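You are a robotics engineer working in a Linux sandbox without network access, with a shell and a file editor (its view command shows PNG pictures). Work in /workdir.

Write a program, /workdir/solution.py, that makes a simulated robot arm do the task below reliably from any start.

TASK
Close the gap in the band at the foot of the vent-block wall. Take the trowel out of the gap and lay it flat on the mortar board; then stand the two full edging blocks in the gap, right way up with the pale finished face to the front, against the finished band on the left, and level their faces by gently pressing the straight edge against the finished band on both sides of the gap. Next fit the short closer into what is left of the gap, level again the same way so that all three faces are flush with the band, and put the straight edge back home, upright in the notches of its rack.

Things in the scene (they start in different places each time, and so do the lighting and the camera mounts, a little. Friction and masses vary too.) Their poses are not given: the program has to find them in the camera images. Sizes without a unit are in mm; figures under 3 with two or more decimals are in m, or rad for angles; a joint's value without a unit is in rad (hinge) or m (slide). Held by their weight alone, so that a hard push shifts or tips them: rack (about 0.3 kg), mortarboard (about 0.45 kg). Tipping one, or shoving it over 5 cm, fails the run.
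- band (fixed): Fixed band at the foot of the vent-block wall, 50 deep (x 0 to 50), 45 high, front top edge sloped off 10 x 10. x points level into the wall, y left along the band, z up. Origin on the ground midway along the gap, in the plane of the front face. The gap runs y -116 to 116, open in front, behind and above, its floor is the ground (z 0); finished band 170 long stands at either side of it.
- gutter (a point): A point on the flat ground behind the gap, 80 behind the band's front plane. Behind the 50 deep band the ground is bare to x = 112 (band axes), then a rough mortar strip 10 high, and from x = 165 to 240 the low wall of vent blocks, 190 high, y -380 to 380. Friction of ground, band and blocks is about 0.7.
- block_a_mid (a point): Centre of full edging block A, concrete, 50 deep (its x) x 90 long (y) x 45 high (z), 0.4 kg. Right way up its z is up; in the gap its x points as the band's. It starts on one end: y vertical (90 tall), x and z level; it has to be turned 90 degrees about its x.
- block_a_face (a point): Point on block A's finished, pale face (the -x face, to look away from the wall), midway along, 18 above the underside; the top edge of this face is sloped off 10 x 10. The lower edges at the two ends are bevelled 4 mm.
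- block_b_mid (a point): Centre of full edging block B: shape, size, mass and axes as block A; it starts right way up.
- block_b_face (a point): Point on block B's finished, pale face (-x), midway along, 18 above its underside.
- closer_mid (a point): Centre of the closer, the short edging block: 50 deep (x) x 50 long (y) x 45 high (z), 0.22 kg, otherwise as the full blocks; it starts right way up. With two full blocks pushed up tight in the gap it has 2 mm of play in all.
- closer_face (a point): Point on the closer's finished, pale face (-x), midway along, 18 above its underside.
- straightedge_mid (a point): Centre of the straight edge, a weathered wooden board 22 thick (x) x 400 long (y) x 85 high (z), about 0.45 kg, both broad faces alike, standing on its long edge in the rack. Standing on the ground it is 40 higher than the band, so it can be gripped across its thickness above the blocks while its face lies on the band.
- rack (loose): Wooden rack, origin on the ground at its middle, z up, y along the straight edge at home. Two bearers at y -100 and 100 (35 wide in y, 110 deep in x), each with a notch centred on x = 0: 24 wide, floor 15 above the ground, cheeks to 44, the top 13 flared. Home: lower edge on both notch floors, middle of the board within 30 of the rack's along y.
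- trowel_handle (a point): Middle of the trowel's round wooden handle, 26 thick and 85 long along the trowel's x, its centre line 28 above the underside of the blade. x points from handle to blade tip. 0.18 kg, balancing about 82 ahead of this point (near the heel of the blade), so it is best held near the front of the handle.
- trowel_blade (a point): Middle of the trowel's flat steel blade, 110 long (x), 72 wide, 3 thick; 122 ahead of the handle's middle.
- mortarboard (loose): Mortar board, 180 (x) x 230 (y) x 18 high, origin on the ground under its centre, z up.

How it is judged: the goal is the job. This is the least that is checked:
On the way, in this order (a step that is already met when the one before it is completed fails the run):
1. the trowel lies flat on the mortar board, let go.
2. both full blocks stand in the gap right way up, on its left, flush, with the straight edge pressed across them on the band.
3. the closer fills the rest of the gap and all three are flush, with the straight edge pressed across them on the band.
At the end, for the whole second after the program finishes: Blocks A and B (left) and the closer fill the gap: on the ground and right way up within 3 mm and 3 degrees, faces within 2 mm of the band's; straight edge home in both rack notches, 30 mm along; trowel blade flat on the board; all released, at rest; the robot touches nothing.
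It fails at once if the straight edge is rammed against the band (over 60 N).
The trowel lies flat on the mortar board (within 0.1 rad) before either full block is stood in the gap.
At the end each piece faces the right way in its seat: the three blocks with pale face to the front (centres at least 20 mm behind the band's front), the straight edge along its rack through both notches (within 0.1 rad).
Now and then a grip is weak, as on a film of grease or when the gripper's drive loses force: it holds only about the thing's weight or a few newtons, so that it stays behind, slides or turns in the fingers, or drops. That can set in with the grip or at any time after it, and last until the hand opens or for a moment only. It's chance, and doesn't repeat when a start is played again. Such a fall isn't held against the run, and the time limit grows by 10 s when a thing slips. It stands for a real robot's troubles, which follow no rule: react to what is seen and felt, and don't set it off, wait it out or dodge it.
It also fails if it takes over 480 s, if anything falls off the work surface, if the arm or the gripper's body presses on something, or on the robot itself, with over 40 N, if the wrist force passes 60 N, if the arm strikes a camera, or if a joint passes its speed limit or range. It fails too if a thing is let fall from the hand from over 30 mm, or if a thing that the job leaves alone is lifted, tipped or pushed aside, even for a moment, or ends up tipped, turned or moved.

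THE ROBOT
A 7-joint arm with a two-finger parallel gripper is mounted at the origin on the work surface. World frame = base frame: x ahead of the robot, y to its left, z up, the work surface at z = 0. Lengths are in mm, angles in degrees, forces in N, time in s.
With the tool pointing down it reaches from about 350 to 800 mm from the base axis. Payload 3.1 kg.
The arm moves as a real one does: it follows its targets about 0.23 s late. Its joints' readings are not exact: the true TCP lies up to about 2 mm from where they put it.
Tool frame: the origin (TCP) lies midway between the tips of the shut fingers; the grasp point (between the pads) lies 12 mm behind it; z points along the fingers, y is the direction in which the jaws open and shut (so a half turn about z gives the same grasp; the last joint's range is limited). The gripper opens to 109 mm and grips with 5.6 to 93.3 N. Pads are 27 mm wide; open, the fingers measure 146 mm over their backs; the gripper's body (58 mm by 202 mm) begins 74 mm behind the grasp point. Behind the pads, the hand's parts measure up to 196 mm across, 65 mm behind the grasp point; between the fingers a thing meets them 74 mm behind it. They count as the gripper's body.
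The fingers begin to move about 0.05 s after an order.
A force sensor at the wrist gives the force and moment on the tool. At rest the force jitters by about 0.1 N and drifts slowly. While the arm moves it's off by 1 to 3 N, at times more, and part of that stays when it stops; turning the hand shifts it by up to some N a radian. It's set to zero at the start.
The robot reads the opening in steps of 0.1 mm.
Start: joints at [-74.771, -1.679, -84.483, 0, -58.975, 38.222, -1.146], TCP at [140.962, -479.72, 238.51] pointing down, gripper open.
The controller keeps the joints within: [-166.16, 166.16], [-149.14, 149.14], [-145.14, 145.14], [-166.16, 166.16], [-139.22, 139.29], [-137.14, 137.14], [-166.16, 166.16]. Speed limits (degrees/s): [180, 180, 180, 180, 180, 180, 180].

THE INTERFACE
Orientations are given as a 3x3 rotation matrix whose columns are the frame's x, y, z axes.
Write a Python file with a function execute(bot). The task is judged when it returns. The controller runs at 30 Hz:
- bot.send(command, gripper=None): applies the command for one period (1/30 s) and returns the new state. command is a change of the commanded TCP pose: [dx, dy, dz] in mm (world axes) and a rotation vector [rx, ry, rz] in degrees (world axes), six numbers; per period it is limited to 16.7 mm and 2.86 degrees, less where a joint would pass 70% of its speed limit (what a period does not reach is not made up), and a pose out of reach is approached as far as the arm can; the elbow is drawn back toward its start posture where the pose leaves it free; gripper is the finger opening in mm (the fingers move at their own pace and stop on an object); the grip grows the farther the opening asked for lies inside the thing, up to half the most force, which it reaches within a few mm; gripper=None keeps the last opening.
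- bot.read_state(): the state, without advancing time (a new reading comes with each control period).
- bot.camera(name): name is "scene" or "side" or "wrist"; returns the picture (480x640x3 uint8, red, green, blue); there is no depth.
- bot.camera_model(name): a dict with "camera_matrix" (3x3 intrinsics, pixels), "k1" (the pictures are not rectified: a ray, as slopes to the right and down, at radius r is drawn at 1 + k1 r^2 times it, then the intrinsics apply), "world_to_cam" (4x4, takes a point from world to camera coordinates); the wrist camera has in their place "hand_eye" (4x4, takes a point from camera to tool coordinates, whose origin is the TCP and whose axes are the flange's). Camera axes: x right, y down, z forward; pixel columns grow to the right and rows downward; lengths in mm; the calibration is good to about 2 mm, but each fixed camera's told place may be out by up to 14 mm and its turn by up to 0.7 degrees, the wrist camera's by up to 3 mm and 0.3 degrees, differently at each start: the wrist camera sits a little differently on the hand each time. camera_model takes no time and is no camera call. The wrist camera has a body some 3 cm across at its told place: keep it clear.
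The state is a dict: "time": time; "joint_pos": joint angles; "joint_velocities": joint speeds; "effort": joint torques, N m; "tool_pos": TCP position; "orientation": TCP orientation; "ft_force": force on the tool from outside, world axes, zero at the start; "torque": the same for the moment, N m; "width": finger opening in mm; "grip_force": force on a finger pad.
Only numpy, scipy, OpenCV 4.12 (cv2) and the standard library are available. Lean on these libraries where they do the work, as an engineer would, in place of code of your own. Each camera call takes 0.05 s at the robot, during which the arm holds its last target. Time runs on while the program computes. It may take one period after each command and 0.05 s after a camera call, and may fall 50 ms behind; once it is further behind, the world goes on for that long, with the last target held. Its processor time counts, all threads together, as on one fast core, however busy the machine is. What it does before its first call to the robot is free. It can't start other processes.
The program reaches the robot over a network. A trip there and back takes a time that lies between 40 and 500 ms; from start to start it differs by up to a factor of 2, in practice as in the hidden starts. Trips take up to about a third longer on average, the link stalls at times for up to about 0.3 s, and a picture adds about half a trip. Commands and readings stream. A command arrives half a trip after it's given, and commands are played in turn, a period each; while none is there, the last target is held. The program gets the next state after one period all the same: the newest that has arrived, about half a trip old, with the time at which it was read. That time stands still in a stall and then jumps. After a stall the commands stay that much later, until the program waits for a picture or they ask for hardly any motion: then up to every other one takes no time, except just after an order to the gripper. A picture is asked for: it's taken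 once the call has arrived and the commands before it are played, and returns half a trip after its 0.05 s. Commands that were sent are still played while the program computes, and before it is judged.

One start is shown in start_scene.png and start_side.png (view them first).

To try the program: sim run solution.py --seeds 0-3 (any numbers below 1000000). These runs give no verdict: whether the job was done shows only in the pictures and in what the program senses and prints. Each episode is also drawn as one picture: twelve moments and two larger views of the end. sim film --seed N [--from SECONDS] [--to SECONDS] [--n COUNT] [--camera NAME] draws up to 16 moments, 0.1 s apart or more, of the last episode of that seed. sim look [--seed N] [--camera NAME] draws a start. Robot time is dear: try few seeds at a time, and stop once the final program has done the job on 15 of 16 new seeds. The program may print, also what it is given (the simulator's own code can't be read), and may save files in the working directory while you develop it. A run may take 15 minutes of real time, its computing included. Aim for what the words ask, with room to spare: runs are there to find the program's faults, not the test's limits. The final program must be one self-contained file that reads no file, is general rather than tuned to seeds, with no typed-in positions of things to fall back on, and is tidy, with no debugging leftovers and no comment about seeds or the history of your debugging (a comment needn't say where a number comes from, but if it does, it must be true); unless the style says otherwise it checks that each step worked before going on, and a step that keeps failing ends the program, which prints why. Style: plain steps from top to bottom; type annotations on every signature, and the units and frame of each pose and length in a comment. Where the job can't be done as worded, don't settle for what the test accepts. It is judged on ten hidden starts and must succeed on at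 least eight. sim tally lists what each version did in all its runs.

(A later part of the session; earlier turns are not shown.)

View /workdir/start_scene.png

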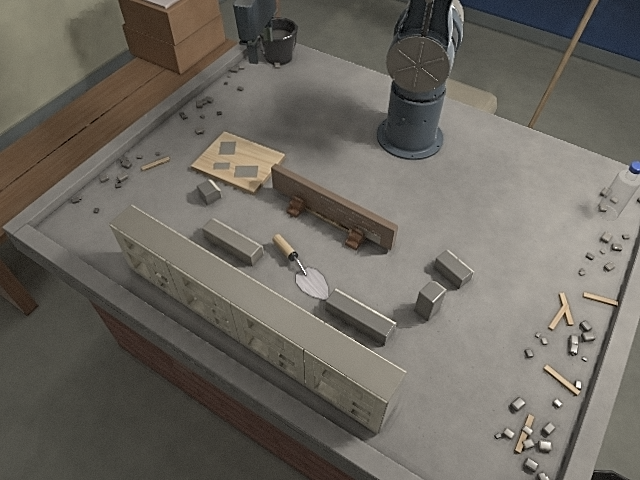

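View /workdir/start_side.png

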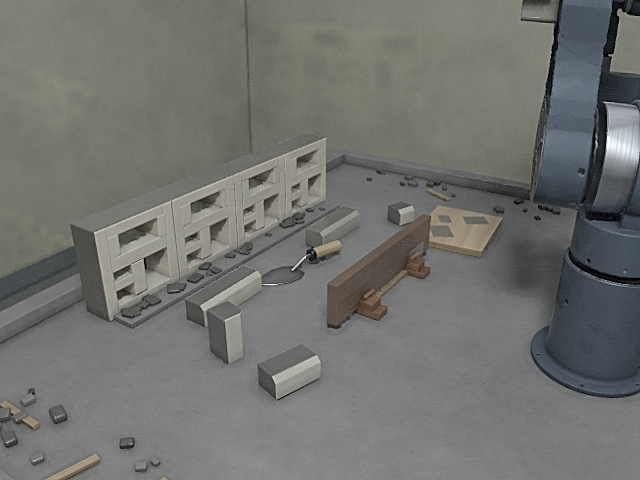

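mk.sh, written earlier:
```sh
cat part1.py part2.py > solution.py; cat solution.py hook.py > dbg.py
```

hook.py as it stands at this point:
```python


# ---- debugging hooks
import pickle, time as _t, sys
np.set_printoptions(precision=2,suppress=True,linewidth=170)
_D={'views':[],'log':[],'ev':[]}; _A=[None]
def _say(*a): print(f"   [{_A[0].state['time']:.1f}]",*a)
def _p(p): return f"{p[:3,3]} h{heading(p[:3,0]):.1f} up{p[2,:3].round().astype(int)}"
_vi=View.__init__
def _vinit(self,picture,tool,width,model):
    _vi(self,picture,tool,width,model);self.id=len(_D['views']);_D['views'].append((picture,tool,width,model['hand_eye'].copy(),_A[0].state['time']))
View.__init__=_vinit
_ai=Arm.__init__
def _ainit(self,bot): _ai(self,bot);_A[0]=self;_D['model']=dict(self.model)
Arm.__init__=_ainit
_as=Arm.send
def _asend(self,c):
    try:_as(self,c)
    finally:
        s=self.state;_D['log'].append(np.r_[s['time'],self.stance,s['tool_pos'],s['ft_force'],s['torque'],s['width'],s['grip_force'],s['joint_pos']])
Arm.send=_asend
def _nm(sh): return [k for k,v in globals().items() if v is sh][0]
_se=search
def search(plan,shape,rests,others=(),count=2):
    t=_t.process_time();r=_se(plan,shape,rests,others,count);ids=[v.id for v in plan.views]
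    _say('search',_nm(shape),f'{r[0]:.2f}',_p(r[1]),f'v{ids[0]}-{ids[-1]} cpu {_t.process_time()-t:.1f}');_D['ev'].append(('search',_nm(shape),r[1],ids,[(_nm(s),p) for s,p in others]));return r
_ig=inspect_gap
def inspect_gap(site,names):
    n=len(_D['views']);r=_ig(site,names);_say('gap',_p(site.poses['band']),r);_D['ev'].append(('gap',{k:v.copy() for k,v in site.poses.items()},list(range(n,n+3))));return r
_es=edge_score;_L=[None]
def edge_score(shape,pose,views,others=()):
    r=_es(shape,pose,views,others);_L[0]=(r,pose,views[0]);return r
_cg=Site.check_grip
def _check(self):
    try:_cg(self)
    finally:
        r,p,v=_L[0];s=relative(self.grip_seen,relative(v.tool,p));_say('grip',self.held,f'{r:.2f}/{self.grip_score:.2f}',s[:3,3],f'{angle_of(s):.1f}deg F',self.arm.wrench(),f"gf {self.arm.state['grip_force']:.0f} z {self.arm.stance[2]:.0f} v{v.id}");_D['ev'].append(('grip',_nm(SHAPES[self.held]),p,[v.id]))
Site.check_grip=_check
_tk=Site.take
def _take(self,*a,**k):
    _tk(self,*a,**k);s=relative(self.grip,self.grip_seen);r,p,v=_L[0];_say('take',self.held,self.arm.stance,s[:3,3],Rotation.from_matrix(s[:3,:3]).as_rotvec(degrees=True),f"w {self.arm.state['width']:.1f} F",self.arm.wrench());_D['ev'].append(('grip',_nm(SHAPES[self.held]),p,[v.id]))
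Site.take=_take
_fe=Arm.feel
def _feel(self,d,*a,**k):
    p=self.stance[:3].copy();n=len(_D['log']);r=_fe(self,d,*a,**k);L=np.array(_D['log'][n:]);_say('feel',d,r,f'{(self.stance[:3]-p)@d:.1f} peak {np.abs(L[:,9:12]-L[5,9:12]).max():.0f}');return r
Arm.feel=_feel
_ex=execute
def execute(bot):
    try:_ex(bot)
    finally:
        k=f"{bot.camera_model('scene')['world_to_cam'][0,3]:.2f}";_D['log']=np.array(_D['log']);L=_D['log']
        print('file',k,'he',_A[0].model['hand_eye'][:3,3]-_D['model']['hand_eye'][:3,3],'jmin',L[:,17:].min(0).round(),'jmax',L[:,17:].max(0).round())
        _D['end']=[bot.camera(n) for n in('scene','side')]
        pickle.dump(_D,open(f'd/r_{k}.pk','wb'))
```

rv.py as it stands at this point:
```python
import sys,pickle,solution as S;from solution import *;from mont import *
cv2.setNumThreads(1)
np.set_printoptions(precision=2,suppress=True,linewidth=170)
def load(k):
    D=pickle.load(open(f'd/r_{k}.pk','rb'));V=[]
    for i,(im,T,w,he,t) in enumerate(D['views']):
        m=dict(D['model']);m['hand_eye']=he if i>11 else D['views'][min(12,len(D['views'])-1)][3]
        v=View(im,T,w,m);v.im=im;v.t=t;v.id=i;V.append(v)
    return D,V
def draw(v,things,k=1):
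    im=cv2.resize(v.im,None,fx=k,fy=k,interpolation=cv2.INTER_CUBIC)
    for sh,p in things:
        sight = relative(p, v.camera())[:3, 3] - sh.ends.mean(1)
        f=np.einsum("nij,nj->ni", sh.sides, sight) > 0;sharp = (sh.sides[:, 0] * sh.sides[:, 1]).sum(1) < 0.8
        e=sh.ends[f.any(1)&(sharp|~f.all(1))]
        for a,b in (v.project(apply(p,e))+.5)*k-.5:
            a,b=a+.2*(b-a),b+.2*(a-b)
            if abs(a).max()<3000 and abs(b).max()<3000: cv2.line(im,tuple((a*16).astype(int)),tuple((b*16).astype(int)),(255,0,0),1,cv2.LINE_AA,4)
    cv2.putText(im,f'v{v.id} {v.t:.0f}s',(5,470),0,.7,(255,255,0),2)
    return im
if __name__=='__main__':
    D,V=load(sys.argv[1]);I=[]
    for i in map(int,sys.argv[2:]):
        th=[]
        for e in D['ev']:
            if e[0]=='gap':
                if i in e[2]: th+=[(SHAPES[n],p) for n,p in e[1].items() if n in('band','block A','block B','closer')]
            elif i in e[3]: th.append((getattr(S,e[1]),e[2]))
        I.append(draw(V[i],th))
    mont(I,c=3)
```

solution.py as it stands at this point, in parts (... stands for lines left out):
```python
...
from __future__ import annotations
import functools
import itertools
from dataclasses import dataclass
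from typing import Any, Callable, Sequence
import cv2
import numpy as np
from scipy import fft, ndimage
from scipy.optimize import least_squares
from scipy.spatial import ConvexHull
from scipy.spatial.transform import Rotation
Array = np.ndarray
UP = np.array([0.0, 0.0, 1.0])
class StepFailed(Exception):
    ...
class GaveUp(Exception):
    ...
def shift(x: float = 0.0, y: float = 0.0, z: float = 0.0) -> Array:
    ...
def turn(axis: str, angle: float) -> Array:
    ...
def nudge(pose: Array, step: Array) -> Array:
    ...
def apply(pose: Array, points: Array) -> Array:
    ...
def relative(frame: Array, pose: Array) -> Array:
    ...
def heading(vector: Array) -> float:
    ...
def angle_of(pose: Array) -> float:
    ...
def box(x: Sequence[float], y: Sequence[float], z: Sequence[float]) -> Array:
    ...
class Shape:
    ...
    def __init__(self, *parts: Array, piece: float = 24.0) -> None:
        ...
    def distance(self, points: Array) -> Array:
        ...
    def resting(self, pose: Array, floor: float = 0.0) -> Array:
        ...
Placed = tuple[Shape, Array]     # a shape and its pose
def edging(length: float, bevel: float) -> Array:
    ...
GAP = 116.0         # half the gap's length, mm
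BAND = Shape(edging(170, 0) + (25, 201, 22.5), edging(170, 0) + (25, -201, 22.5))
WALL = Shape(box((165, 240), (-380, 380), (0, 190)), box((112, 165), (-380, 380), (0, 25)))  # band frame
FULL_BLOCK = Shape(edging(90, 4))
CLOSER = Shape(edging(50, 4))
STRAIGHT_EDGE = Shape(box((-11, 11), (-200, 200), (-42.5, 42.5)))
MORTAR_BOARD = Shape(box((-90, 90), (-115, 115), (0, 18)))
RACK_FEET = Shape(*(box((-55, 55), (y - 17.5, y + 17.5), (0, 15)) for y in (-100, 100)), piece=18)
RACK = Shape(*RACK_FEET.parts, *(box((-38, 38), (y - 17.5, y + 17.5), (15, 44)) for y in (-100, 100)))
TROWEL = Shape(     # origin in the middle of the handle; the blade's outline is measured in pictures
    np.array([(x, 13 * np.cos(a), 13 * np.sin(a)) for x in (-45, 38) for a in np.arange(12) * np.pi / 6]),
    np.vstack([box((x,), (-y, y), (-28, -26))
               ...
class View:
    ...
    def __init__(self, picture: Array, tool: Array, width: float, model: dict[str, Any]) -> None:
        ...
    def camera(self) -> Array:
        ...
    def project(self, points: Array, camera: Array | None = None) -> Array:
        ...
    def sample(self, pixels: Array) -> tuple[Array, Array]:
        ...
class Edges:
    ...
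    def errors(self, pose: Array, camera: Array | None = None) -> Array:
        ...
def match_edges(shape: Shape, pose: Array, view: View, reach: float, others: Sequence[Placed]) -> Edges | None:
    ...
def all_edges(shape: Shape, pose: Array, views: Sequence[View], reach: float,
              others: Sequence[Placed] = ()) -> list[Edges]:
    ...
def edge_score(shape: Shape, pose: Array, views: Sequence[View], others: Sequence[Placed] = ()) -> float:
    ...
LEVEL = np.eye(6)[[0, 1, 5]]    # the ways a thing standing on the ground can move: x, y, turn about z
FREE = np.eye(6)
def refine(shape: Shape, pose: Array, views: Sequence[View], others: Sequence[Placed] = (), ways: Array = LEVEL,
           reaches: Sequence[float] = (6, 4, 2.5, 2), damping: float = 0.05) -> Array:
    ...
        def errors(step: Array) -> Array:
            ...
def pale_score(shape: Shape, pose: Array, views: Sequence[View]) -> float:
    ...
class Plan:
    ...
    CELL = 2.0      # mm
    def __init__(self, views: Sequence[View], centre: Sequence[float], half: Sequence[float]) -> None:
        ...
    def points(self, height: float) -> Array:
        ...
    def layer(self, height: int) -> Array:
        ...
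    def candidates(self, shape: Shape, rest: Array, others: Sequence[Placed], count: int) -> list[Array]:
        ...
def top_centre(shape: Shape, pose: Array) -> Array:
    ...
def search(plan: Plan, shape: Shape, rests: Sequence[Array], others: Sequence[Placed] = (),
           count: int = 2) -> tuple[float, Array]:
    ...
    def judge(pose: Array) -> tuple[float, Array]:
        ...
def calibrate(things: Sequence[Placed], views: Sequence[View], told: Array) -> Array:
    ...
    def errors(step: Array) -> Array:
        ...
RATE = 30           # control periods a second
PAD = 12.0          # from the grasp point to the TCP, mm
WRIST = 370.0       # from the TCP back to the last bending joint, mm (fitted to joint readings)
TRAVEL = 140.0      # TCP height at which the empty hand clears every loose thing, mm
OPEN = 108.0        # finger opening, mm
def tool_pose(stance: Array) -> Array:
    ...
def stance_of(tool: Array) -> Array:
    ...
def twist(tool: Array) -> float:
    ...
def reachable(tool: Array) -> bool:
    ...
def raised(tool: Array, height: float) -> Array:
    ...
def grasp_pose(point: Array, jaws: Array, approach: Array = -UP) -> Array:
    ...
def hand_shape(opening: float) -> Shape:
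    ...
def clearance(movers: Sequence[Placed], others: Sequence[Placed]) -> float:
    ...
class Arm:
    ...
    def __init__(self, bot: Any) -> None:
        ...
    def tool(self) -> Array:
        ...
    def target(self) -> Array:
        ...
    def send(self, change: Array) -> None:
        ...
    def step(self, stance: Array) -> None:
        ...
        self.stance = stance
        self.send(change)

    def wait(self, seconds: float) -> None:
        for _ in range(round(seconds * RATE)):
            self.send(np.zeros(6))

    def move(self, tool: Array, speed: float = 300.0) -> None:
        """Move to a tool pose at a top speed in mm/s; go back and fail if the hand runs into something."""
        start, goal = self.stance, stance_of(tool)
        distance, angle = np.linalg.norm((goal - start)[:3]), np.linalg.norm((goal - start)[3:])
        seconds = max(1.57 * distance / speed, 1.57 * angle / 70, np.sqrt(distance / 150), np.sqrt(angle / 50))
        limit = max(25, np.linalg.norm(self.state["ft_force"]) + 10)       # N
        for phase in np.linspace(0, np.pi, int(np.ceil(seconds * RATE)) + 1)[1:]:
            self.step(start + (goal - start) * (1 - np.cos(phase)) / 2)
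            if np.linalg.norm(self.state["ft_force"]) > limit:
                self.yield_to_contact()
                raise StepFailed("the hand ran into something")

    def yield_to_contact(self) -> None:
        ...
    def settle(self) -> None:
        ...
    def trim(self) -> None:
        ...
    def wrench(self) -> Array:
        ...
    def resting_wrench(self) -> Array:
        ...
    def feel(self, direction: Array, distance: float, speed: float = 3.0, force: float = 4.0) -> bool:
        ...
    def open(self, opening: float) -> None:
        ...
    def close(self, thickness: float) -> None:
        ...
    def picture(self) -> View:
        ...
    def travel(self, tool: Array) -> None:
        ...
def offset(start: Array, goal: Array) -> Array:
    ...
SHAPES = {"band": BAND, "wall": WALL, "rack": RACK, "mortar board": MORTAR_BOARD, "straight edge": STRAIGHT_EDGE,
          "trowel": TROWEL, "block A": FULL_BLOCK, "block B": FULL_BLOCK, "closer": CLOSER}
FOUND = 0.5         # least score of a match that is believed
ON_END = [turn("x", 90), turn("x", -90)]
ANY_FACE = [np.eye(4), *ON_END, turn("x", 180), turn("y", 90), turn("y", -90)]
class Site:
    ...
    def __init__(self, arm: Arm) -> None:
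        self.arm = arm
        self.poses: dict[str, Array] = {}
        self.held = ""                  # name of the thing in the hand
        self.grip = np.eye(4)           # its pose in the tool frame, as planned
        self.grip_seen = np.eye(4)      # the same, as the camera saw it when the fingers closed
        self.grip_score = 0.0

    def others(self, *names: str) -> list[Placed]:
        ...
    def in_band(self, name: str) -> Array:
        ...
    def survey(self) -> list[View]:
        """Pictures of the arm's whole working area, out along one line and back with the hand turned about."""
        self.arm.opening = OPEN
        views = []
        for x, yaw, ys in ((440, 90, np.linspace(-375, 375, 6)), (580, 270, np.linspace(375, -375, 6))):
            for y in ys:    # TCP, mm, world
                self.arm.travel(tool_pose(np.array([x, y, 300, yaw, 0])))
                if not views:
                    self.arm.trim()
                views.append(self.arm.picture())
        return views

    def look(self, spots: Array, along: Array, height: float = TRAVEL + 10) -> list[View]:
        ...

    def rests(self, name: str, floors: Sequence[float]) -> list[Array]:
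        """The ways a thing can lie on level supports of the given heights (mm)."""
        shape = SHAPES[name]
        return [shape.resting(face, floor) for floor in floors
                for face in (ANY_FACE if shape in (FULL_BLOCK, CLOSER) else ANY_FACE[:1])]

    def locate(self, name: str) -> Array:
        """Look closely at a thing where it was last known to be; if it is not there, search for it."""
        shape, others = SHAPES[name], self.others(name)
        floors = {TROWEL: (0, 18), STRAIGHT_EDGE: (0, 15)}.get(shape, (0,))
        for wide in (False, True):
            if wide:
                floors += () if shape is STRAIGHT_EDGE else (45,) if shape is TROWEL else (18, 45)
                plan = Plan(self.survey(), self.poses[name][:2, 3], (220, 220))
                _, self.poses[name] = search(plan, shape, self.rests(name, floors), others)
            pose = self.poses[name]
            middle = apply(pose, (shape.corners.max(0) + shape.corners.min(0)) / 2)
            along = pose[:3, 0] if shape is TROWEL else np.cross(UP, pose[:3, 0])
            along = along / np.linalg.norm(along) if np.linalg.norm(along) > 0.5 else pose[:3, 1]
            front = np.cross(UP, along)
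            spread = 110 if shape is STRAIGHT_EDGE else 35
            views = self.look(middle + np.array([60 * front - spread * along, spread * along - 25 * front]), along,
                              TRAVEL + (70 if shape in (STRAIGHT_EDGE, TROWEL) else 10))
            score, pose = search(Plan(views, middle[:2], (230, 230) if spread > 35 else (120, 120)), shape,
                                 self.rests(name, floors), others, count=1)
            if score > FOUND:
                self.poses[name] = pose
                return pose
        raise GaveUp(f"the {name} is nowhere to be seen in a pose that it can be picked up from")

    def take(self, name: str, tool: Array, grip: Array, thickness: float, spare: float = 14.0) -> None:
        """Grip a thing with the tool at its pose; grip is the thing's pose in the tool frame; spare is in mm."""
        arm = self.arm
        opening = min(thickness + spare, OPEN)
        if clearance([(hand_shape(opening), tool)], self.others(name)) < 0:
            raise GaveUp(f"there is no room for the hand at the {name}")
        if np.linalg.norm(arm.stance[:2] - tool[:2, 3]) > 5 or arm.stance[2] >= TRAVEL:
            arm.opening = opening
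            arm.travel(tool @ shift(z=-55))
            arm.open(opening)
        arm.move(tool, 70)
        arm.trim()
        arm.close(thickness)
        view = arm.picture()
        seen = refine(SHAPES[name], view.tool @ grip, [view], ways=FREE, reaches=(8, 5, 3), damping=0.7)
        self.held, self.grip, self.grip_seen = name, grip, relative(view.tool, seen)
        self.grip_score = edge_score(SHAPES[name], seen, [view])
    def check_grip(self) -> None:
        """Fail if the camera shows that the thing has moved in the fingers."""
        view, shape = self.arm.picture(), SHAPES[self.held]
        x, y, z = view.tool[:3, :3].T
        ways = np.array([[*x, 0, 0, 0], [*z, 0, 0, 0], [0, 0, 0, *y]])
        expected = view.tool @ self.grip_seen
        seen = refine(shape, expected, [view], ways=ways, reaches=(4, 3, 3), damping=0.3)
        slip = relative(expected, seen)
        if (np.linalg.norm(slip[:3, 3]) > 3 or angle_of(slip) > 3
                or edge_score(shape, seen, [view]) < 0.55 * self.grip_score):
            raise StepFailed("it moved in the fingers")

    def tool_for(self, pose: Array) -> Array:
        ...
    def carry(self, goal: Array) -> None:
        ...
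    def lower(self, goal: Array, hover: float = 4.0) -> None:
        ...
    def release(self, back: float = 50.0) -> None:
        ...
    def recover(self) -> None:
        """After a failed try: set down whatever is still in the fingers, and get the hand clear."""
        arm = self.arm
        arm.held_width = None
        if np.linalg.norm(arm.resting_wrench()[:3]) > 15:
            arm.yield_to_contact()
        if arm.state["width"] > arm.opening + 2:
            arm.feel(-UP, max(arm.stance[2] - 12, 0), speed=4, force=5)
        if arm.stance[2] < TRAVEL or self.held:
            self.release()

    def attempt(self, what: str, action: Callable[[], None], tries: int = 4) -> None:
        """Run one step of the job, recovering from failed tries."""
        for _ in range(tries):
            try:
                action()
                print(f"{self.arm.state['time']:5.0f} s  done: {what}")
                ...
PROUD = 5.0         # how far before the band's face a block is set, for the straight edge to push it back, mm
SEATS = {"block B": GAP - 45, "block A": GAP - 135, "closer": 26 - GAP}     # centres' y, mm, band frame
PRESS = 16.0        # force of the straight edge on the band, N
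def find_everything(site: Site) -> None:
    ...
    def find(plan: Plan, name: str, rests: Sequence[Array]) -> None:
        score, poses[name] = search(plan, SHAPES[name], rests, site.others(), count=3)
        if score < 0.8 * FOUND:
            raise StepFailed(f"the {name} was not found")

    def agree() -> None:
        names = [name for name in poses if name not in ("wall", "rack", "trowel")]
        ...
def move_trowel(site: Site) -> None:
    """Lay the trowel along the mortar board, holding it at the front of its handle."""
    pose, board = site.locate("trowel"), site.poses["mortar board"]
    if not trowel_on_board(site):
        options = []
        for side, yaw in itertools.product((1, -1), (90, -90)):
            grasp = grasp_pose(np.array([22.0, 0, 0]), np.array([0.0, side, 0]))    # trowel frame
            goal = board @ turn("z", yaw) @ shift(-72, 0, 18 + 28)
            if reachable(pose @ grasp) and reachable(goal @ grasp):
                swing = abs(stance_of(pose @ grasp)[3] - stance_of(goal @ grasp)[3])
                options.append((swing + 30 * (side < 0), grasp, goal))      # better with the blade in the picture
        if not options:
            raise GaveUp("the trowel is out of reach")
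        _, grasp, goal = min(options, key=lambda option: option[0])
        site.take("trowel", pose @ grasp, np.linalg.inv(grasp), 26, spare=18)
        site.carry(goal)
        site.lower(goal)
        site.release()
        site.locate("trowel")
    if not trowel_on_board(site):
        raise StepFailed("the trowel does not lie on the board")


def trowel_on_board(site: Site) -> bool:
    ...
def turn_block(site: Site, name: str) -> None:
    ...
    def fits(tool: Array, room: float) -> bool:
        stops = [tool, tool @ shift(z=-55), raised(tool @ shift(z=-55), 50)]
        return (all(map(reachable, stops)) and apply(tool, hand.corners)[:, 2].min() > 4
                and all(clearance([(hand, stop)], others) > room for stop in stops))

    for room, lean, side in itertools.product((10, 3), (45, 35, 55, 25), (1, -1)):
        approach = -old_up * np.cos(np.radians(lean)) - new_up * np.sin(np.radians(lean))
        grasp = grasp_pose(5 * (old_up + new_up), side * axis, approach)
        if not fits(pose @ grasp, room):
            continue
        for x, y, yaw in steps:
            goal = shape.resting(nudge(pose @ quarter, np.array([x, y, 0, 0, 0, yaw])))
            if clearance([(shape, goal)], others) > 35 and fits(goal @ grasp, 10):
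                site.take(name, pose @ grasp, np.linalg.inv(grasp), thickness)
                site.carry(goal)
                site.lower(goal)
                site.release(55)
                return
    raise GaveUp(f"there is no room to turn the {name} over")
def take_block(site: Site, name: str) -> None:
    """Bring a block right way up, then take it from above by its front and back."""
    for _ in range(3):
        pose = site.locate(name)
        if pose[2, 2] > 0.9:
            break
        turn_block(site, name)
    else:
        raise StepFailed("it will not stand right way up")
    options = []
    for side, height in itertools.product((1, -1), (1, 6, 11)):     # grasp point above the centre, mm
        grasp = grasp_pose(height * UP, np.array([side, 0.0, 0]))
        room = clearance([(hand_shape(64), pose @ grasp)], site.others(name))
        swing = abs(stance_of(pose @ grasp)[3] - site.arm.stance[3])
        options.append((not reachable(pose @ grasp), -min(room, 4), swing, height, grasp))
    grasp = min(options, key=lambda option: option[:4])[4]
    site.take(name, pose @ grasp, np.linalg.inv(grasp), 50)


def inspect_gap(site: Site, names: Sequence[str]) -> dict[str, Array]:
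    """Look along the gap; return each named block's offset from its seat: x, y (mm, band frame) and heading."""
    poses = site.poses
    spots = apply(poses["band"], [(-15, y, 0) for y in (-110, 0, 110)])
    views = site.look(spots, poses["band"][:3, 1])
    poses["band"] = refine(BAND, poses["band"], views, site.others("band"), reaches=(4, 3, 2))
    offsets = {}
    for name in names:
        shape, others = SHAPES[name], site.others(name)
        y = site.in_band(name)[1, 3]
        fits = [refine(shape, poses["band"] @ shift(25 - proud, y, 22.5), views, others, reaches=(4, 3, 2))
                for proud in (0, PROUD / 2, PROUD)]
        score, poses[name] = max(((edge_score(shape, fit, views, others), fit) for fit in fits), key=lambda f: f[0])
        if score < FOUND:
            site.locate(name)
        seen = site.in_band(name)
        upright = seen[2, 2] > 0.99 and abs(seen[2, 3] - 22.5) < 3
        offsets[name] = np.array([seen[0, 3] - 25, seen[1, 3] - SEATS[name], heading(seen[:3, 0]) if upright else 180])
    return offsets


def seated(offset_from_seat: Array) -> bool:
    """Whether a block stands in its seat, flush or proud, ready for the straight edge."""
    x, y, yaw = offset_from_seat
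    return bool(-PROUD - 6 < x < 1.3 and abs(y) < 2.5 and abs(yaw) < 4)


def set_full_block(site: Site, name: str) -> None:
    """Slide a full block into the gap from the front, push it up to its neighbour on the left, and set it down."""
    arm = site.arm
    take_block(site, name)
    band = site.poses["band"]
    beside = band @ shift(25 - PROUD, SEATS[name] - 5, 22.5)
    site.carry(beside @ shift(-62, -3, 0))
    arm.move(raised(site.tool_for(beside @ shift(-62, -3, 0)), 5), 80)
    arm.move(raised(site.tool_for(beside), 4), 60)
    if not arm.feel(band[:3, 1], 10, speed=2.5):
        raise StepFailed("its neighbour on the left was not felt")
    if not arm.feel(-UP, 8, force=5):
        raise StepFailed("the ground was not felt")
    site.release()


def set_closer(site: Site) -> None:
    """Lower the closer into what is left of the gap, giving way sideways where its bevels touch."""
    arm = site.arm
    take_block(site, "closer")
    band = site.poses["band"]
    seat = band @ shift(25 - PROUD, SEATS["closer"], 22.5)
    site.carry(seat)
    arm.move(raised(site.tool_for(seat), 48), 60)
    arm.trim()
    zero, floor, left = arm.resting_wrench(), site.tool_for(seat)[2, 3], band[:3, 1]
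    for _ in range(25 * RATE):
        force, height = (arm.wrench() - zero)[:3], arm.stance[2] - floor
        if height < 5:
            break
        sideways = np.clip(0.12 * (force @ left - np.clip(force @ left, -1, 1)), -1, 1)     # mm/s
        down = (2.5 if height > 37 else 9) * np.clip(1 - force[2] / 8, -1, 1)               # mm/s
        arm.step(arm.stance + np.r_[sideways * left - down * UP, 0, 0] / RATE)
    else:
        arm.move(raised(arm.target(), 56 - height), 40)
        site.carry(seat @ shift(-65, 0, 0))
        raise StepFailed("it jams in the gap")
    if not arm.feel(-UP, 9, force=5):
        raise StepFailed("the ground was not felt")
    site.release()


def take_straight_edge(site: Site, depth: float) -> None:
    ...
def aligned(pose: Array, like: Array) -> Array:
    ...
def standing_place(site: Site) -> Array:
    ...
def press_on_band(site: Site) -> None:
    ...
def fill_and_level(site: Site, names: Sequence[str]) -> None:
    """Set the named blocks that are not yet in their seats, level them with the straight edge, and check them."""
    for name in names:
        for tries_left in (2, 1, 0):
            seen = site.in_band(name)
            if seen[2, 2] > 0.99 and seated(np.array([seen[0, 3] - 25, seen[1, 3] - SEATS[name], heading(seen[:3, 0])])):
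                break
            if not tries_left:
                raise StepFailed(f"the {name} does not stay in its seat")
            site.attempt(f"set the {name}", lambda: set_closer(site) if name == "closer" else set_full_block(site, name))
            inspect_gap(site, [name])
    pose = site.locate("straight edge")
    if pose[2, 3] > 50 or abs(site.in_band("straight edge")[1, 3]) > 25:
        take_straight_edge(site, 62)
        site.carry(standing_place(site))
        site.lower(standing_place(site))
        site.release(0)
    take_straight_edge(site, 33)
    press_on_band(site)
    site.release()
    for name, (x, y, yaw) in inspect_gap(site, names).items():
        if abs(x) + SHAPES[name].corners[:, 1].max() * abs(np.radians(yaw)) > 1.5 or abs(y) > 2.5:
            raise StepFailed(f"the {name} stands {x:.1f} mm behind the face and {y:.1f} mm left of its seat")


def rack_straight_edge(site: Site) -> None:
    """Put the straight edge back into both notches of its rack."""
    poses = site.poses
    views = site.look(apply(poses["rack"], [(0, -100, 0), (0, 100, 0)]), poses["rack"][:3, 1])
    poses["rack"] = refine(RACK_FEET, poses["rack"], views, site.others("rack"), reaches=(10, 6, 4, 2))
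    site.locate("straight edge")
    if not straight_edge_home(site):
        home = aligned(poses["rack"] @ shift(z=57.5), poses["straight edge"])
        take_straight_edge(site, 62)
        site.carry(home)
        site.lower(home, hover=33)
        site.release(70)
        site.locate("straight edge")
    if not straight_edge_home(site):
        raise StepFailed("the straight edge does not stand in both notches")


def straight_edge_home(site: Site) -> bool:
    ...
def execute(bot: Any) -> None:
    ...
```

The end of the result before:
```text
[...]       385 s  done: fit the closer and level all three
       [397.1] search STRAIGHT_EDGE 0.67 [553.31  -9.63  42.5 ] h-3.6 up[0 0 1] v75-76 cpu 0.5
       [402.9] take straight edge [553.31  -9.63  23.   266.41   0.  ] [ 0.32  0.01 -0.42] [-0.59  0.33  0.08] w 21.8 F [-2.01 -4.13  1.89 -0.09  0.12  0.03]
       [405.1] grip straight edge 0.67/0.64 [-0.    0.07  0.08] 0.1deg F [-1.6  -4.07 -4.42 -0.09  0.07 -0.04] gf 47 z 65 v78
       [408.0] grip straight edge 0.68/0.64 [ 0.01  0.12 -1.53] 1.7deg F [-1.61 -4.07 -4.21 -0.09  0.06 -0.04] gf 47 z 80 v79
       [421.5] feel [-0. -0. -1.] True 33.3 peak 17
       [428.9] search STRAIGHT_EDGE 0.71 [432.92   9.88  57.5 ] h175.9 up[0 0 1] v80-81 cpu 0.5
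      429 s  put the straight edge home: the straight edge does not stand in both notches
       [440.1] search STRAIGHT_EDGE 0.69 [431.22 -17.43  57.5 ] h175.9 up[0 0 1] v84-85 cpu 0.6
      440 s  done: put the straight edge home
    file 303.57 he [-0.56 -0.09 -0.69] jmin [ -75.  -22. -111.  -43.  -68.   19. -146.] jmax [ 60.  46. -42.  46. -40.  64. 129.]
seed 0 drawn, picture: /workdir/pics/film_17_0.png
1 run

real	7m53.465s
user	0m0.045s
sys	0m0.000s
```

```bash
cd /workdir; python3 - <<'E'
s=open('part2.py').read()
def rep(a,b):
    global s
    assert s.count(a)==1,(a,s.count(a)); s=s.replace(a,b)
rep("speed: float = 300.0","speed: float = 420.0")
rep("1.57 * angle / 70, np.sqrt(distance / 150), np.sqrt(angle / 50))","1.57 * angle / 80, np.sqrt(distance / 200), np.sqrt(angle / 60))")
rep('''        for x, yaw, ys in ((440, 90, np.linspace(-375, 375, 6)), (580, 270, np.linspace(375, -375, 6))):''','''        for x, yaw, ys in ((420, 90, np.linspace(-375, 375, 6)), (580, 270, np.linspace(300, -330, 5))):''')
rep('''        self.held = ""  ''','''        self.doubtful: set[str] = set()     # things to look at again before they are taken
        self.held = ""  ''')
a=s.index("    def locate(");b=s.index("    def take(")
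s=s[:a]+'''    def locate(self, name: str) -> Array:
        """Look closely at a thing where it was last known to be; if it is not there, search around that place."""
        shape, others = SHAPES[name], self.others(name)
        floors = {TROWEL: (0, 18), STRAIGHT_EDGE: (0, 15)}.get(shape, (0,))
        spread, height = {TROWEL: (45, 200), STRAIGHT_EDGE: (150, 240)}.get(shape, (35, 150))       # mm
        for radius in (0, 110, 200):
            if radius:
                floors = {TROWEL: (0, 18, 45), STRAIGHT_EDGE: floors}.get(shape, (0, 18, 45))
                spot = self.poses[name][:3, 3]
                views = self.look(spot + radius * np.array([(-0.5, -1, 0), (-0.5, 0, 0), (-0.5, 1, 0), (0, 0.5, 0)]),
                                  np.array([0, 1, 0]), 300)
                plan = Plan(views, spot[:2], (radius + 150,) * 2)
                score, pose = search(plan, shape, self.rests(name, floors), others)
                if score < 0.8 * FOUND:
                    continue
                self.poses[name] = pose
            pose = self.poses[name]
            middle = apply(pose, (shape.corners.max(0) + shape.corners.min(0)) / 2)
            along = pose[:3, 0] if shape is TROWEL else np.cross(UP, pose[:3, 0])
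            along = along / np.linalg.norm(along) if np.linalg.norm(along) > 0.5 else pose[:3, 1]
            front = np.cross(UP, along)
            views = self.look(middle + np.array([60 * front - spread * along, spread * along - 25 * front]),
                              along, height)
            plan = Plan(views, middle[:2], (100 + spread,) * 2)
            score, pose = search(plan, shape, self.rests(name, floors), others, count=1)
            if score > FOUND:
                self.poses[name] = pose
                self.doubtful.discard(name)
                return pose
        raise GaveUp(f"the {name} is nowhere to be seen in a pose that it can be picked up from")

    def pose_of(self, name: str) -> Array:
        """A thing's pose, after a fresh look if there is doubt about it."""
        return self.locate(name) if name in self.doubtful else self.poses[name]

'''+s[b:]
rep("ways=ways, reaches=(4, 3, 3), damping=0.3)","ways=ways, reaches=(4, 3), damping=0.7)")
rep("np.linalg.norm(slip[:3, 3]) > 3 or angle_of(slip) > 3","np.linalg.norm(slip[:3, 3]) > 4 or angle_of(slip) > 4")
rep('''        arm.held_width = None
        if np.linalg.norm(arm.resting_wrench()[:3]) > 15:
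            arm.yield_to_contact()
        if arm.state["width"] > arm.opening + 2:
            arm.feel(-UP, max(arm.stance[2] - 12, 0), speed=4, force=5)
        if arm.stance[2] < TRAVEL or self.held:
            self.release()
''','''        arm.held_width = None
        self.doubtful = set(self.poses)
        if self.held:
            self.poses[self.held] = arm.tool() @ self.grip
        if np.linalg.norm(arm.resting_wrench()[:3]) > 15:
            arm.yield_to_contact()
        if self.held and arm.state["width"] > arm.opening + 2:
            height = apply(arm.target() @ self.grip, SHAPES[self.held].corners)[:, 2].min()
            arm.feel(-UP, max(height + 2, 0), speed=4)
        else:
            self.held = ""
        if arm.stance[2] < TRAVEL or self.held:
            self.release()
''')
rep('''            raise StepFailed(f"the {name} was not found")
''','''            raise StepFailed(f"the {name} was not found")
        if score < 1.5 * FOUND and SHAPES[name] is FULL_BLOCK or name == "closer":
            site.doubtful.add(name)
''')
rep('''pose, board = site.locate("trowel"),''','''pose, board = site.pose_of("trowel"),''')
rep('''        pose = site.locate(name)
        if pose[2, 2]''','''        pose = site.pose_of(name)
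        if pose[2, 2]''')
rep('''                site.release(55)
''','''                site.release(55)
                site.doubtful.add(name)
''')
a=s.index("def inspect_gap");b=s.index("def set_full_block")
s=s[:a]+'''def inspect_gap(site: Site, names: Sequence[str]) -> None:
    """Look along the gap and measure the band and the named blocks in the same pictures."""
    poses = site.poses
    spots = apply(poses["band"], [(-15, y, 0) for y in (-110, 0, 110)])
    views = site.look(spots, poses["band"][:3, 1])
    poses["band"] = refine(BAND, poses["band"], views, site.others("band"), reaches=(4, 3, 2))
    for name in names:
        shape, others = SHAPES[name], site.others(name)
        y = site.in_band(name)[1, 3]
        fits = [refine(shape, poses["band"] @ shift(25 - proud, y, 22.5), views, others, reaches=(4, 3, 2))
                for proud in (0, PROUD / 2, PROUD)]
        score, poses[name] = max(((edge_score(shape, fit, views, others), fit) for fit in fits), key=lambda f: f[0])
        if score < 0.8 * FOUND:
            site.locate(name)


def seat_error(site: Site, name: str) -> Array:
    """How far a block is from its seat: x, y (mm, band frame) and its turn about any axis (degrees)."""
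    error = relative(shift(25, SEATS[name], 22.5), site.in_band(name))
    return np.array([*error[:2, 3], angle_of(error) if abs(error[2, 3]) < 4 else 180])


def seated(site: Site, name: str) -> bool:
    """Whether a block stands in its seat, flush or proud, ready for the straight edge."""
    x, y, angle = seat_error(site, name)
    return bool(-PROUD - 6 < x < 1.5 and abs(y) < 2.5 and angle < 4)


'''+s[b:]
a=s.index("    for name in names:\n        for tries_left");b=s.index("    if pose[2, 3] > 50")
s=s[:a]+'''    for name in names:
        if not seated(site, name):
            site.attempt(f"set the {name}", functools.partial(set_closer if name == "closer" else set_full_block, site, name))
        if not seated(site, name):
            inspect_gap(site, [name])
        if not seated(site, name):
            raise StepFailed(f"the {name} is not in its seat")
    pose = site.pose_of("straight edge")
'''+s[b:]
rep('''    for name, (x, y, yaw) in inspect_gap(site, names).items():
        if abs(x) + SHAPES[name].corners[:, 1].max() * abs(np.radians(yaw)) > 1.5 or abs(y) > 2.5:''','''    inspect_gap(site, names)
    for name in names:
        x, y, angle = seat_error(site, name)
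        if abs(x) > 1.5 or abs(y) > 2.5 or angle > 1.5:''')
rep("def set_closer(site: Site) -> None:","def set_closer(site: Site, name: str) -> None:")
rep('''take_block(site, "closer")''','take_block(site, name)');rep('SEATS["closer"], 22.5','SEATS[name], 22.5')
rep('''    site.locate("straight edge")
    if not straight_edge_home(site):
        home''','''    site.pose_of("straight edge")
    if not straight_edge_home(site):
        home''')
rep('''        site.lower(home, hover=33)
''','''        site.arm.move(raised(site.tool_for(home), 33), 60)
        if site.arm.feel(-UP, 17, speed=4, force=6):
            raise StepFailed("the straight edge caught on the rack's cheeks")
        site.lower(home)
''')
open('part2.py','w').write(s)
s=open('hook.py').read()
rep("append((picture,","append((picture,")
rep("_say('gap',_p(site.poses['band']),r)","_say('gap',_p(site.poses['band']),[seat_error(site,k) for k in names],f'{_L[0][0]:.2f}')")
rep("        pickle.dump(","        _D['views']=[(cv2.imencode('.jpg',v[0],[1,98,cv2.IMWRITE_JPEG_SAMPLING_FACTOR,cv2.IMWRITE_JPEG_SAMPLING_FACTOR_444])[1],)+v[1:] for v in _D['views']]\n        pickle.dump(")
rep("_ex=execute","""_pb=press_on_band
def press_on_band(site):
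    n=len(_D['log']);_D['ev'].append(('press',n,None,[]));_pb(site)
_ex=execute""")
rep("_es=edge_score;","""_rf=refine;_R=[None]
def refine(shape,pose,views,*a,**k):
    r=_rf(shape,pose,views,*a,**k);_R[0]=(r,views[0]);return r
_es=edge_score;""")
rep("        r,p,v=_L[0];s=relative(self.grip_seen","        p,v=_R[0];r=_es(SHAPES[self.held],p,[v]);s=relative(self.grip_seen")
open('hook.py','w').write(s)
s=open('rv.py').read()
rep("        m=dict(D","        im=cv2.imdecode(im,1);m=dict(D");rep("i>11 else D['views'][min(12,","i>10 else D['views'][min(11,")
open('rv.py','w').write(s)
E
sh mk.sh; time sim run dbg.py --seeds 1-2
```

```text
seed 1: ran (318.08 s, 7.08 s of it while the program computed)
  peaks (forces smoothed over 0.04 s; joint_speed as a share of its limit): {'wrist_N': 15.03, 'joint_speed': 0.69}
  printed:
       [34.2] search STRAIGHT_EDGE 0.49 [431.69 -41.41  57.5 ] h179.7 up[0 0 1] v0-10 cpu 1.2
       [34.2] search MORTAR_BOARD 0.68 [ 386.65 -391.92    0.  ] h176.9 up[0 0 1] v0-10 cpu 0.9
       [34.2] search BAND 0.66 [635.45  26.9    0.  ] h3.0 up[0 0 1] v0-10 cpu 1.4
       [34.2] search TROWEL 0.77 [605.09 -45.17  28.  ] h83.5 up[0 0 1] v0-10 cpu 0.7
       [34.2] search FULL_BLOCK 0.80 [444.47 340.22  22.5 ] h-14.9 up[0 0 1] v0-10 cpu 0.5
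       [34.2] search FULL_BLOCK 0.90 [587.03 332.05  45.  ] h27.7 up[0 1 0] v0-10 cpu 1.1
       [34.2] search CLOSER 0.87 [ 538.39 -332.44   22.5 ] h-25.0 up[0 0 1] v0-10 cpu 0.5
       34 s  done: find everything
       [46.1] take trowel [607.57 -23.31  16.   263.52   0.  ] [ 0.29  0.5  -1.18] [-0.36 -0.97  0.12] w 25.3 F [-1.91  3.02  0.06  0.07  0.11 -0.02]
       [49.2] grip trowel 0.70/0.65 [-0.31  0.   -0.52] 0.1deg F [-1.36  2.89 -1.94 -0.01  0.04 -0.04] gf 47 z 114 v12
       [54.7] grip trowel 0.66/0.65 [-0.25 -0.    0.18] 0.1deg F [-1.45  3.01 -1.84 -0.03  0.03 -0.03] gf 47 z 132 v13
       [60.7] feel [-0. -0. -1.] True 4.3 peak 10
       [69.8] search TROWEL 0.81 [ 380.54 -464.44   46.  ] h86.7 up[0 0 1] v14-15 cpu 0.2
       70 s  done: lay the trowel on the mortar board
       [77.8] take block B [443.89 340.84  11.5   74.51   0.  ] [0.02 0.93 0.43] [2.08 0.1  0.45] w 49.8 F [-0.96 -0.4   0.76 -0.01 -0.04  0.01]
       [79.9] grip block B 0.68/0.69 [ 0.   -0.43 -2.17] 1.3deg F [-0.66 -0.24 -4.23  0.05  0.02  0.  ] gf 47 z 30 v17
       [84.0] grip block B 0.74/0.69 [ 0.   -0.41 -3.2 ] 1.4deg F [-0.39  0.26 -4.41  0.05 -0.    0.  ] gf 47 z 30 v18
       [90.4] feel [-0.05  1.    0.  ] True 4.9 peak 9
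       [93.6] feel [-0. -0. -1.] True 4.2 peak 11
       95 s  done: set the block B
       [105.0] take block A [584.51 334.65  41.51 297.75 -45.  ] [-0.9  -0.2   1.89] [-2.47 -0.4  -0.35] w 49.8 F [-1.64  1.18  0.32 -0.94 -0.53  0.06]
       [106.9] grip block A 0.54/0.47 [0.   0.01 0.62] 1.4deg F [-1.64  1.36 -4.07 -1.6  -0.86 -0.02] gf 47 z 61 v20
       [110.8] grip block A 0.59/0.47 [-0.    0.11 -0.14] 0.7deg F [-2.8   2.   -5.9   1.07  1.59 -0.02] gf 47 z 39 v21
       [115.1] feel [-0. -0. -1.] True 5.1 peak 13
       [124.0] search FULL_BLOCK 0.92 [548.26 369.8   22.5 ] h57.9 up[0 0 1] v22-23 cpu 0.5
       [129.7] take block A [548.26 369.8   11.5  327.89   0.  ] [-1.05  0.34  0.2 ] [-0.11  0.04 -0.78] w 49.8 F [-2.25  2.05 -3.13  0.1  -0.05 -0.02]
       [131.6] grip block A 0.60/0.65 [ 0.   -0.01  0.14] 0.1deg F [-2.37  1.85 -4.54  0.07  0.02 -0.02] gf 47 z 30 v25
       [136.7] grip block A 0.58/0.65 [ 0.   -0.07 -0.29] 0.4deg F [-1.53  3.05 -4.58  0.07  0.01 -0.04] gf 47 z 30 v26
       [143.1] feel [-0.05  1.    0.  ] True 5.2 peak 8
       [146.8] feel [-0. -0. -1.] True 4.2 peak 11
      148 s  done: set the block A
       [153.8] take straight edge [432.16 -39.25  38.   270.12   0.  ] [ 0.47 -0.01 -0.5 ] [ 0.75 -0.69  0.08] w 21.8 F [-1.66  3.04  3.39  0.06 -0.   -0.03]
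       [155.8] grip straight edge 0.53/0.68 [-0.   -0.02 -0.25] 0.4deg F [-1.37  2.92 -5.5   0.06  0.01 -0.04] gf 47 z 80 v28
       [158.8] grip straight edge 0.57/0.68 [-0.01 -0.03 -0.48] 0.4deg F [-1.49  2.89 -5.6   0.07  0.02 -0.02] gf 47 z 65 v29
       [163.6] feel [-0. -0. -1.] True 4.3 peak 17
       [168.0] take straight edge [552.15  21.91  51.71 272.95  -0.01] [ 1.4   0.02 -3.45] [ 2.78  0.08 -0.42] w 21.8 F [-1.75  4.39 -0.34  0.37  0.    0.  ]
       [171.1] grip straight edge 0.54/0.66 [ 0.   -0.08 -0.55] 0.3deg F [-1.77  3.02 -5.43  0.06  0.03 -0.03] gf 47 z 55 v31
       [195.9] feel [-0. -0. -1.] True 3.7 peak 16
       [205.2] gap [635.54  26.13   0.  ] h3.0 up[0 0 1] [array([ 0.02, -0.75,  0.15]), array([ 0.1 , -0.33,  0.11])] 0.36
      205 s  done: set and level the full blocks
       [210.5] search CLOSER 0.85 [ 537.98 -332.63   22.5 ] h-26.2 up[0 0 1] v35-36 cpu 0.5
       [217.3] take closer [ 537.98 -332.63   11.5   243.85    0.  ] [-0.25  0.55  1.04] [0.08 0.82 0.77] w 49.8 F [-0.55  3.2  -2.32  0.07  0.01 -0.04]
       [219.8] grip closer 0.50/0.49 [-0.02 -0.21  0.98] 0.0deg F [-0.64  3.23 -2.44  0.07  0.02 -0.05] gf 47 z 66 v38
       [224.2] grip closer 0.47/0.49 [-0.    0.08  0.32] 0.0deg F [-1.56  2.94 -2.27  0.07  0.02 -0.03] gf 47 z 66 v39
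       [237.4] feel [-0. -0. -1.] True 5.2 peak 14
      239 s  done: set the closer
       [244.0] take straight edge [552.9   21.78  52.31 272.95  -0.  ] [ 1.07  0.02 -3.17] [ 2.93  0.29 -0.25] w 21.8 F [-2.29  2.94  2.31  0.06  0.14  0.08]
       [247.2] grip straight edge 0.48/0.73 [ 0.   -0.07 -0.6 ] 0.3deg F [-1.67  2.96 -5.54  0.06  0.01 -0.05] gf 47 z 55 v41
       [272.1] feel [-0. -0. -1.] True 3.8 peak 17
       [281.3] gap [635.5   26.01   0.  ] h3.0 up[0 0 1] [array([ 0.05, -0.8 ,  0.02]), array([ 0.11, -0.92,  0.03]), array([ 0.41, -0.1 ,  0.08])] 0.42
      281 s  done: fit the closer and level all three
       [292.2] take straight edge [551.8   22.    23.16 273.    -0.01] [ 0.95  0.02 -2.39] [ 2.18  0.07 -0.15] w 21.8 F [-0.97  3.15  2.25  0.07 -0.15  0.01]
       [294.4] grip straight edge 0.71/0.71 [-0.    0.04  0.88] 0.4deg F [-1.35  3.12 -5.58  0.05 -0.01 -0.04] gf 47 z 65 v48
       [297.5] grip straight edge 0.64/0.71 [-0.    0.02  0.7 ] 0.1deg F [-1.11  3.22 -5.44  0.06  0.01 -0.03] gf 47 z 80 v49
       [303.6] feel [-0. -0. -1.] False 16.9 peak 1
       [307.3] feel [-0. -0. -1.] True 4.0 peak 19
       [315.1] search STRAIGHT_EDGE 0.69 [429.2  -45.59  57.5 ] h-0.9 up[0 0 1] v50-51 cpu 0.6
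      315 s  done: put the straight edge home
    file 294.20 he [-0.29 -2.44 -0.79] jmin [ -75.  -15. -111.  -48.  -67.   12. -137.] jmax [ 67.  52. -48.  40. -40.  60. 142.]
seed 2: ran (333.33 s, 6.13 s of it while the program computed)
  peaks (forces smoothed over 0.04 s; joint_speed as a share of its limit): {'wrist_N': 16.52, 'joint_speed': 0.48}
  printed:
       [38.0] search STRAIGHT_EDGE 0.70 [426.78 -24.64  57.5 ] h-2.5 up[0 0 1] v0-10 cpu 1.1
       [38.0] search MORTAR_BOARD 0.77 [ 404.01 -388.22    0.  ] h-4.4 up[0 0 1] v0-10 cpu 0.7
       [38.0] search BAND 0.78 [629.39 -12.62   0.  ] h-2.9 up[0 0 1] v0-10 cpu 1.3
       [38.0] search TROWEL 0.81 [577.65 -61.16  28.  ] h59.9 up[0 0 1] v0-10 cpu 0.7
       [38.0] search FULL_BLOCK 0.89 [431.72 350.43  22.5 ] h13.2 up[0 0 1] v0-10 cpu 0.5
       [38.0] search FULL_BLOCK 0.89 [558.59 336.25  45.  ] h15.8 up[0 1 0] v0-10 cpu 1.1
       [38.0] search CLOSER 0.94 [ 535.62 -376.29   22.5 ] h25.4 up[0 0 1] v0-10 cpu 0.4
       38 s  done: find everything
       [50.0] take trowel [588.69 -42.13  16.   239.87   0.  ] [-0.2  -0.35  0.47] [ 0.47 -0.67  0.08] w 25.3 F [-0.87  1.02  0.09  0.06  0.06 -0.  ]
       [52.3] grip trowel 0.70/0.66 [-0.19  0.    0.34] 0.1deg F [-0.73  1.16 -2.32 -0.03  0.05 -0.01] gf 47 z 30 v12
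       [57.9] grip trowel 0.78/0.66 [-0.35 -0.   -0.24] 0.1deg F [-0.88  0.93 -2.05 -0.03  0.02 -0.01] gf 47 z 48 v13
       [62.2] feel [-0. -0. -1.] True 4.4 peak 11
       [70.0] search TROWEL 0.83 [ 398.02 -462.04   46.  ] h85.4 up[0 0 1] v14-15 cpu 0.2
       70 s  done: lay the trowel on the mortar board
       [78.1] take block B [431.52 350.33  11.5  283.07   0.  ] [-0.7  -0.33  1.75] [ 0.67 -0.37 -1.93] w 49.8 F [ 0.2   1.87  1.36  0.29 -0.28 -0.03]
       [80.4] grip block B 0.50/0.48 [-0.01  0.1  -0.68] 0.6deg F [-0.91  0.9  -4.74  0.06 -0.01  0.  ] gf 47 z 30 v17
       [85.1] grip block B 0.52/0.48 [-0.    0.12 -0.02] 0.0deg F [-0.71  1.07 -4.6   0.05 -0.03 -0.02] gf 47 z 30 v18
       [91.7] feel [0.05 1.   0.  ] True 5.2 peak 11
       [95.1] feel [-0. -0. -1.] True 4.0 peak 15
       96 s  done: set the block B
       [102.9] take block A [557.77 339.48  41.51 286.01 -45.  ] [-1.09 -3.41  1.54] [-3.33 -0.86  0.68] w 49.8 F [-1.73 -0.92  1.   -1.14 -0.21  0.17]
       [105.2] grip block A 0.66/0.58 [0.01 0.03 0.81] 1.5deg F [-0.81  0.61 -4.93 -1.8  -0.53 -0.02] gf 47 z 61 v20
       [109.2] grip block A 0.63/0.58 [-0.01 -0.04 -0.48] 0.1deg F [-1.18  0.62 -5.23  1.4   1.38 -0.01] gf 47 z 39 v21
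       [114.1] feel [-0. -0. -1.] True 5.7 peak 14
       [123.5] search FULL_BLOCK 0.83 [560.33 334.4   22.5 ] h45.8 up[0 0 1] v22-23 cpu 0.5
       [129.5] take block A [560.33 334.4   11.5  315.78   0.  ] [-1.03 -0.08  1.  ] [ 0.18 -0.07 -1.51] w 49.8 F [-0.99  0.52 -4.29  0.07 -0.06  0.  ]
       [131.8] grip block A 0.61/0.59 [-0.01  0.23 -0.36] 0.6deg F [-0.93  0.41 -4.99  0.06  0.   -0.01] gf 47 z 30 v25
       [137.0] grip block A 0.67/0.59 [-0.    0.04  0.  ] 0.4deg F [-0.97  1.1  -4.94  0.06 -0.   -0.01] gf 47 z 30 v26
       [143.5] feel [0.05 1.   0.  ] True 4.7 peak 9
       [147.3] feel [-0. -0. -1.] True 4.3 peak 15
      149 s  done: set the block A
       [155.4] take straight edge [426.62 -22.41  38.   267.44   0.  ] [-0.47  0.   -0.51] [ 0.13  0.13 -0.29] w 21.8 F [-0.75  0.85 -4.02  0.04 -0.04 -0.  ]
       [157.9] grip straight edge 0.68/0.66 [ 0.   -0.02 -0.21] 0.2deg F [-1.06  1.04 -4.69  0.06 -0.01 -0.  ] gf 47 z 80 v28
       [161.6] grip straight edge 0.61/0.66 [ 0.   -0.03 -0.44] 0.4deg F [-0.97  0.88 -4.61  0.06 -0.   -0.01] gf 47 z 65 v29
       [166.4] feel [-0. -0. -1.] True 4.5 peak 18
       [171.3] take straight edge [546.2   -8.27  51.52 267.06   0.03] [-0.27 -0.02 -2.17] [-2.39  0.01  0.09] w 21.8 F [-1.34  2.   -0.76  0.29  0.07  0.04]
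       [174.9] grip straight edge 0.67/0.73 [ 0.   -0.01 -0.18] 0.1deg F [-0.96  0.88 -4.7   0.05  0.01 -0.01] gf 47 z 55 v31
       [200.1] feel [-0. -0. -1.] True 3.9 peak 15
       [210.4] gap [629.16 -12.9    0.  ] h-2.9 up[0 0 1] [array([-0.22, -0.36,  0.12]), array([ 0.03, -0.44,  0.57])] 0.42
      210 s  done: set and level the full blocks
       [218.2] search CLOSER 0.90 [ 535.37 -375.94   22.5 ] h26.7 up[0 0 1] v35-36 cpu 0.5
       [225.3] take closer [ 535.37 -375.94   21.5   116.73    0.  ] [ 0.13 -0.33  1.79] [ 0.64  0.61 -0.42] w 49.7 F [ 0.17  0.44 -1.75  0.04 -0.04  0.01]
       [228.0] grip closer 0.58/0.65 [-0.01 -0.06  0.79] 0.5deg F [ 0.03  0.53 -2.67  0.05  0.01  0.01] gf 47 z 76 v38
       [232.3] grip closer 0.60/0.65 [ 0.01 -0.51 -0.19] 0.7deg F [-0.17 -0.04 -2.27  0.05  0.02 -0.01] gf 47 z 76 v39
       [246.2] feel [-0. -0. -1.] True 5.0 peak 17
      248 s  done: set the closer
       [253.4] take straight edge [547.1   -8.64  52.12  87.06  -0.04] [ 0.14  0.01 -1.92] [2.64 0.17 0.04] w 21.8 F [ 0.41  0.14  1.19  0.06 -0.17  0.08]
       [256.9] grip straight edge 0.72/0.74 [ 0.   -0.   -0.02] 0.7deg F [-0.43  0.36 -4.54  0.06  0.02  0.  ] gf 47 z 55 v41
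       [282.6] feel [-0. -0. -1.] True 4.0 peak 19
       [293.2] gap [629.5  -13.01   0.  ] h-2.8 up[0 0 1] [array([-0.08, -0.09,  0.02]), array([-0.07, -0.72,  0.03]), array([ 0.14, -0.15,  0.34])] 0.46
      293 s  done: fit the closer and level all three
       [305.0] take straight edge [545.93  -8.43  22.99  87.14   0.04] [ 0.11  0.01 -1.33] [ 2.32  0.25 -0.01] w 21.8 F [ 0.93  0.27  0.91  0.06 -0.28  0.03]
       [307.7] grip straight edge 0.74/0.72 [ 0.   -0.   -0.23] 0.1deg F [-0.06  0.27 -4.89  0.05  0.    0.  ] gf 47 z 65 v48
       [311.4] grip straight edge 0.74/0.72 [ 0.   -0.   -0.37] 0.6deg F [-0.11  0.26 -4.8   0.06  0.01  0.01] gf 47 z 80 v49
       [317.7] feel [-0. -0. -1.] False 16.9 peak 1
       [321.7] feel [-0. -0. -1.] True 4.1 peak 21
       [329.9] search STRAIGHT_EDGE 0.78 [426.59 -26.76  57.5 ] h177.0 up[0 0 1] v50-51 cpu 0.6
      330 s  done: put the straight edge home
    file 319.79 he [-0.85 -1.   -1.98] jmin [ -75.  -21. -112.  -45.  -67.   18. -143.] jmax [ 63.  43. -48.  43. -40.  60. 131.]
seed 1 drawn, picture: /workdir/pics/film_19_1.png
seed 2 drawn, picture: /workdir/pics/film_19_2.png
2 run

real	5m47.503s
user	0m0.034s
sys	0m0.015s
```

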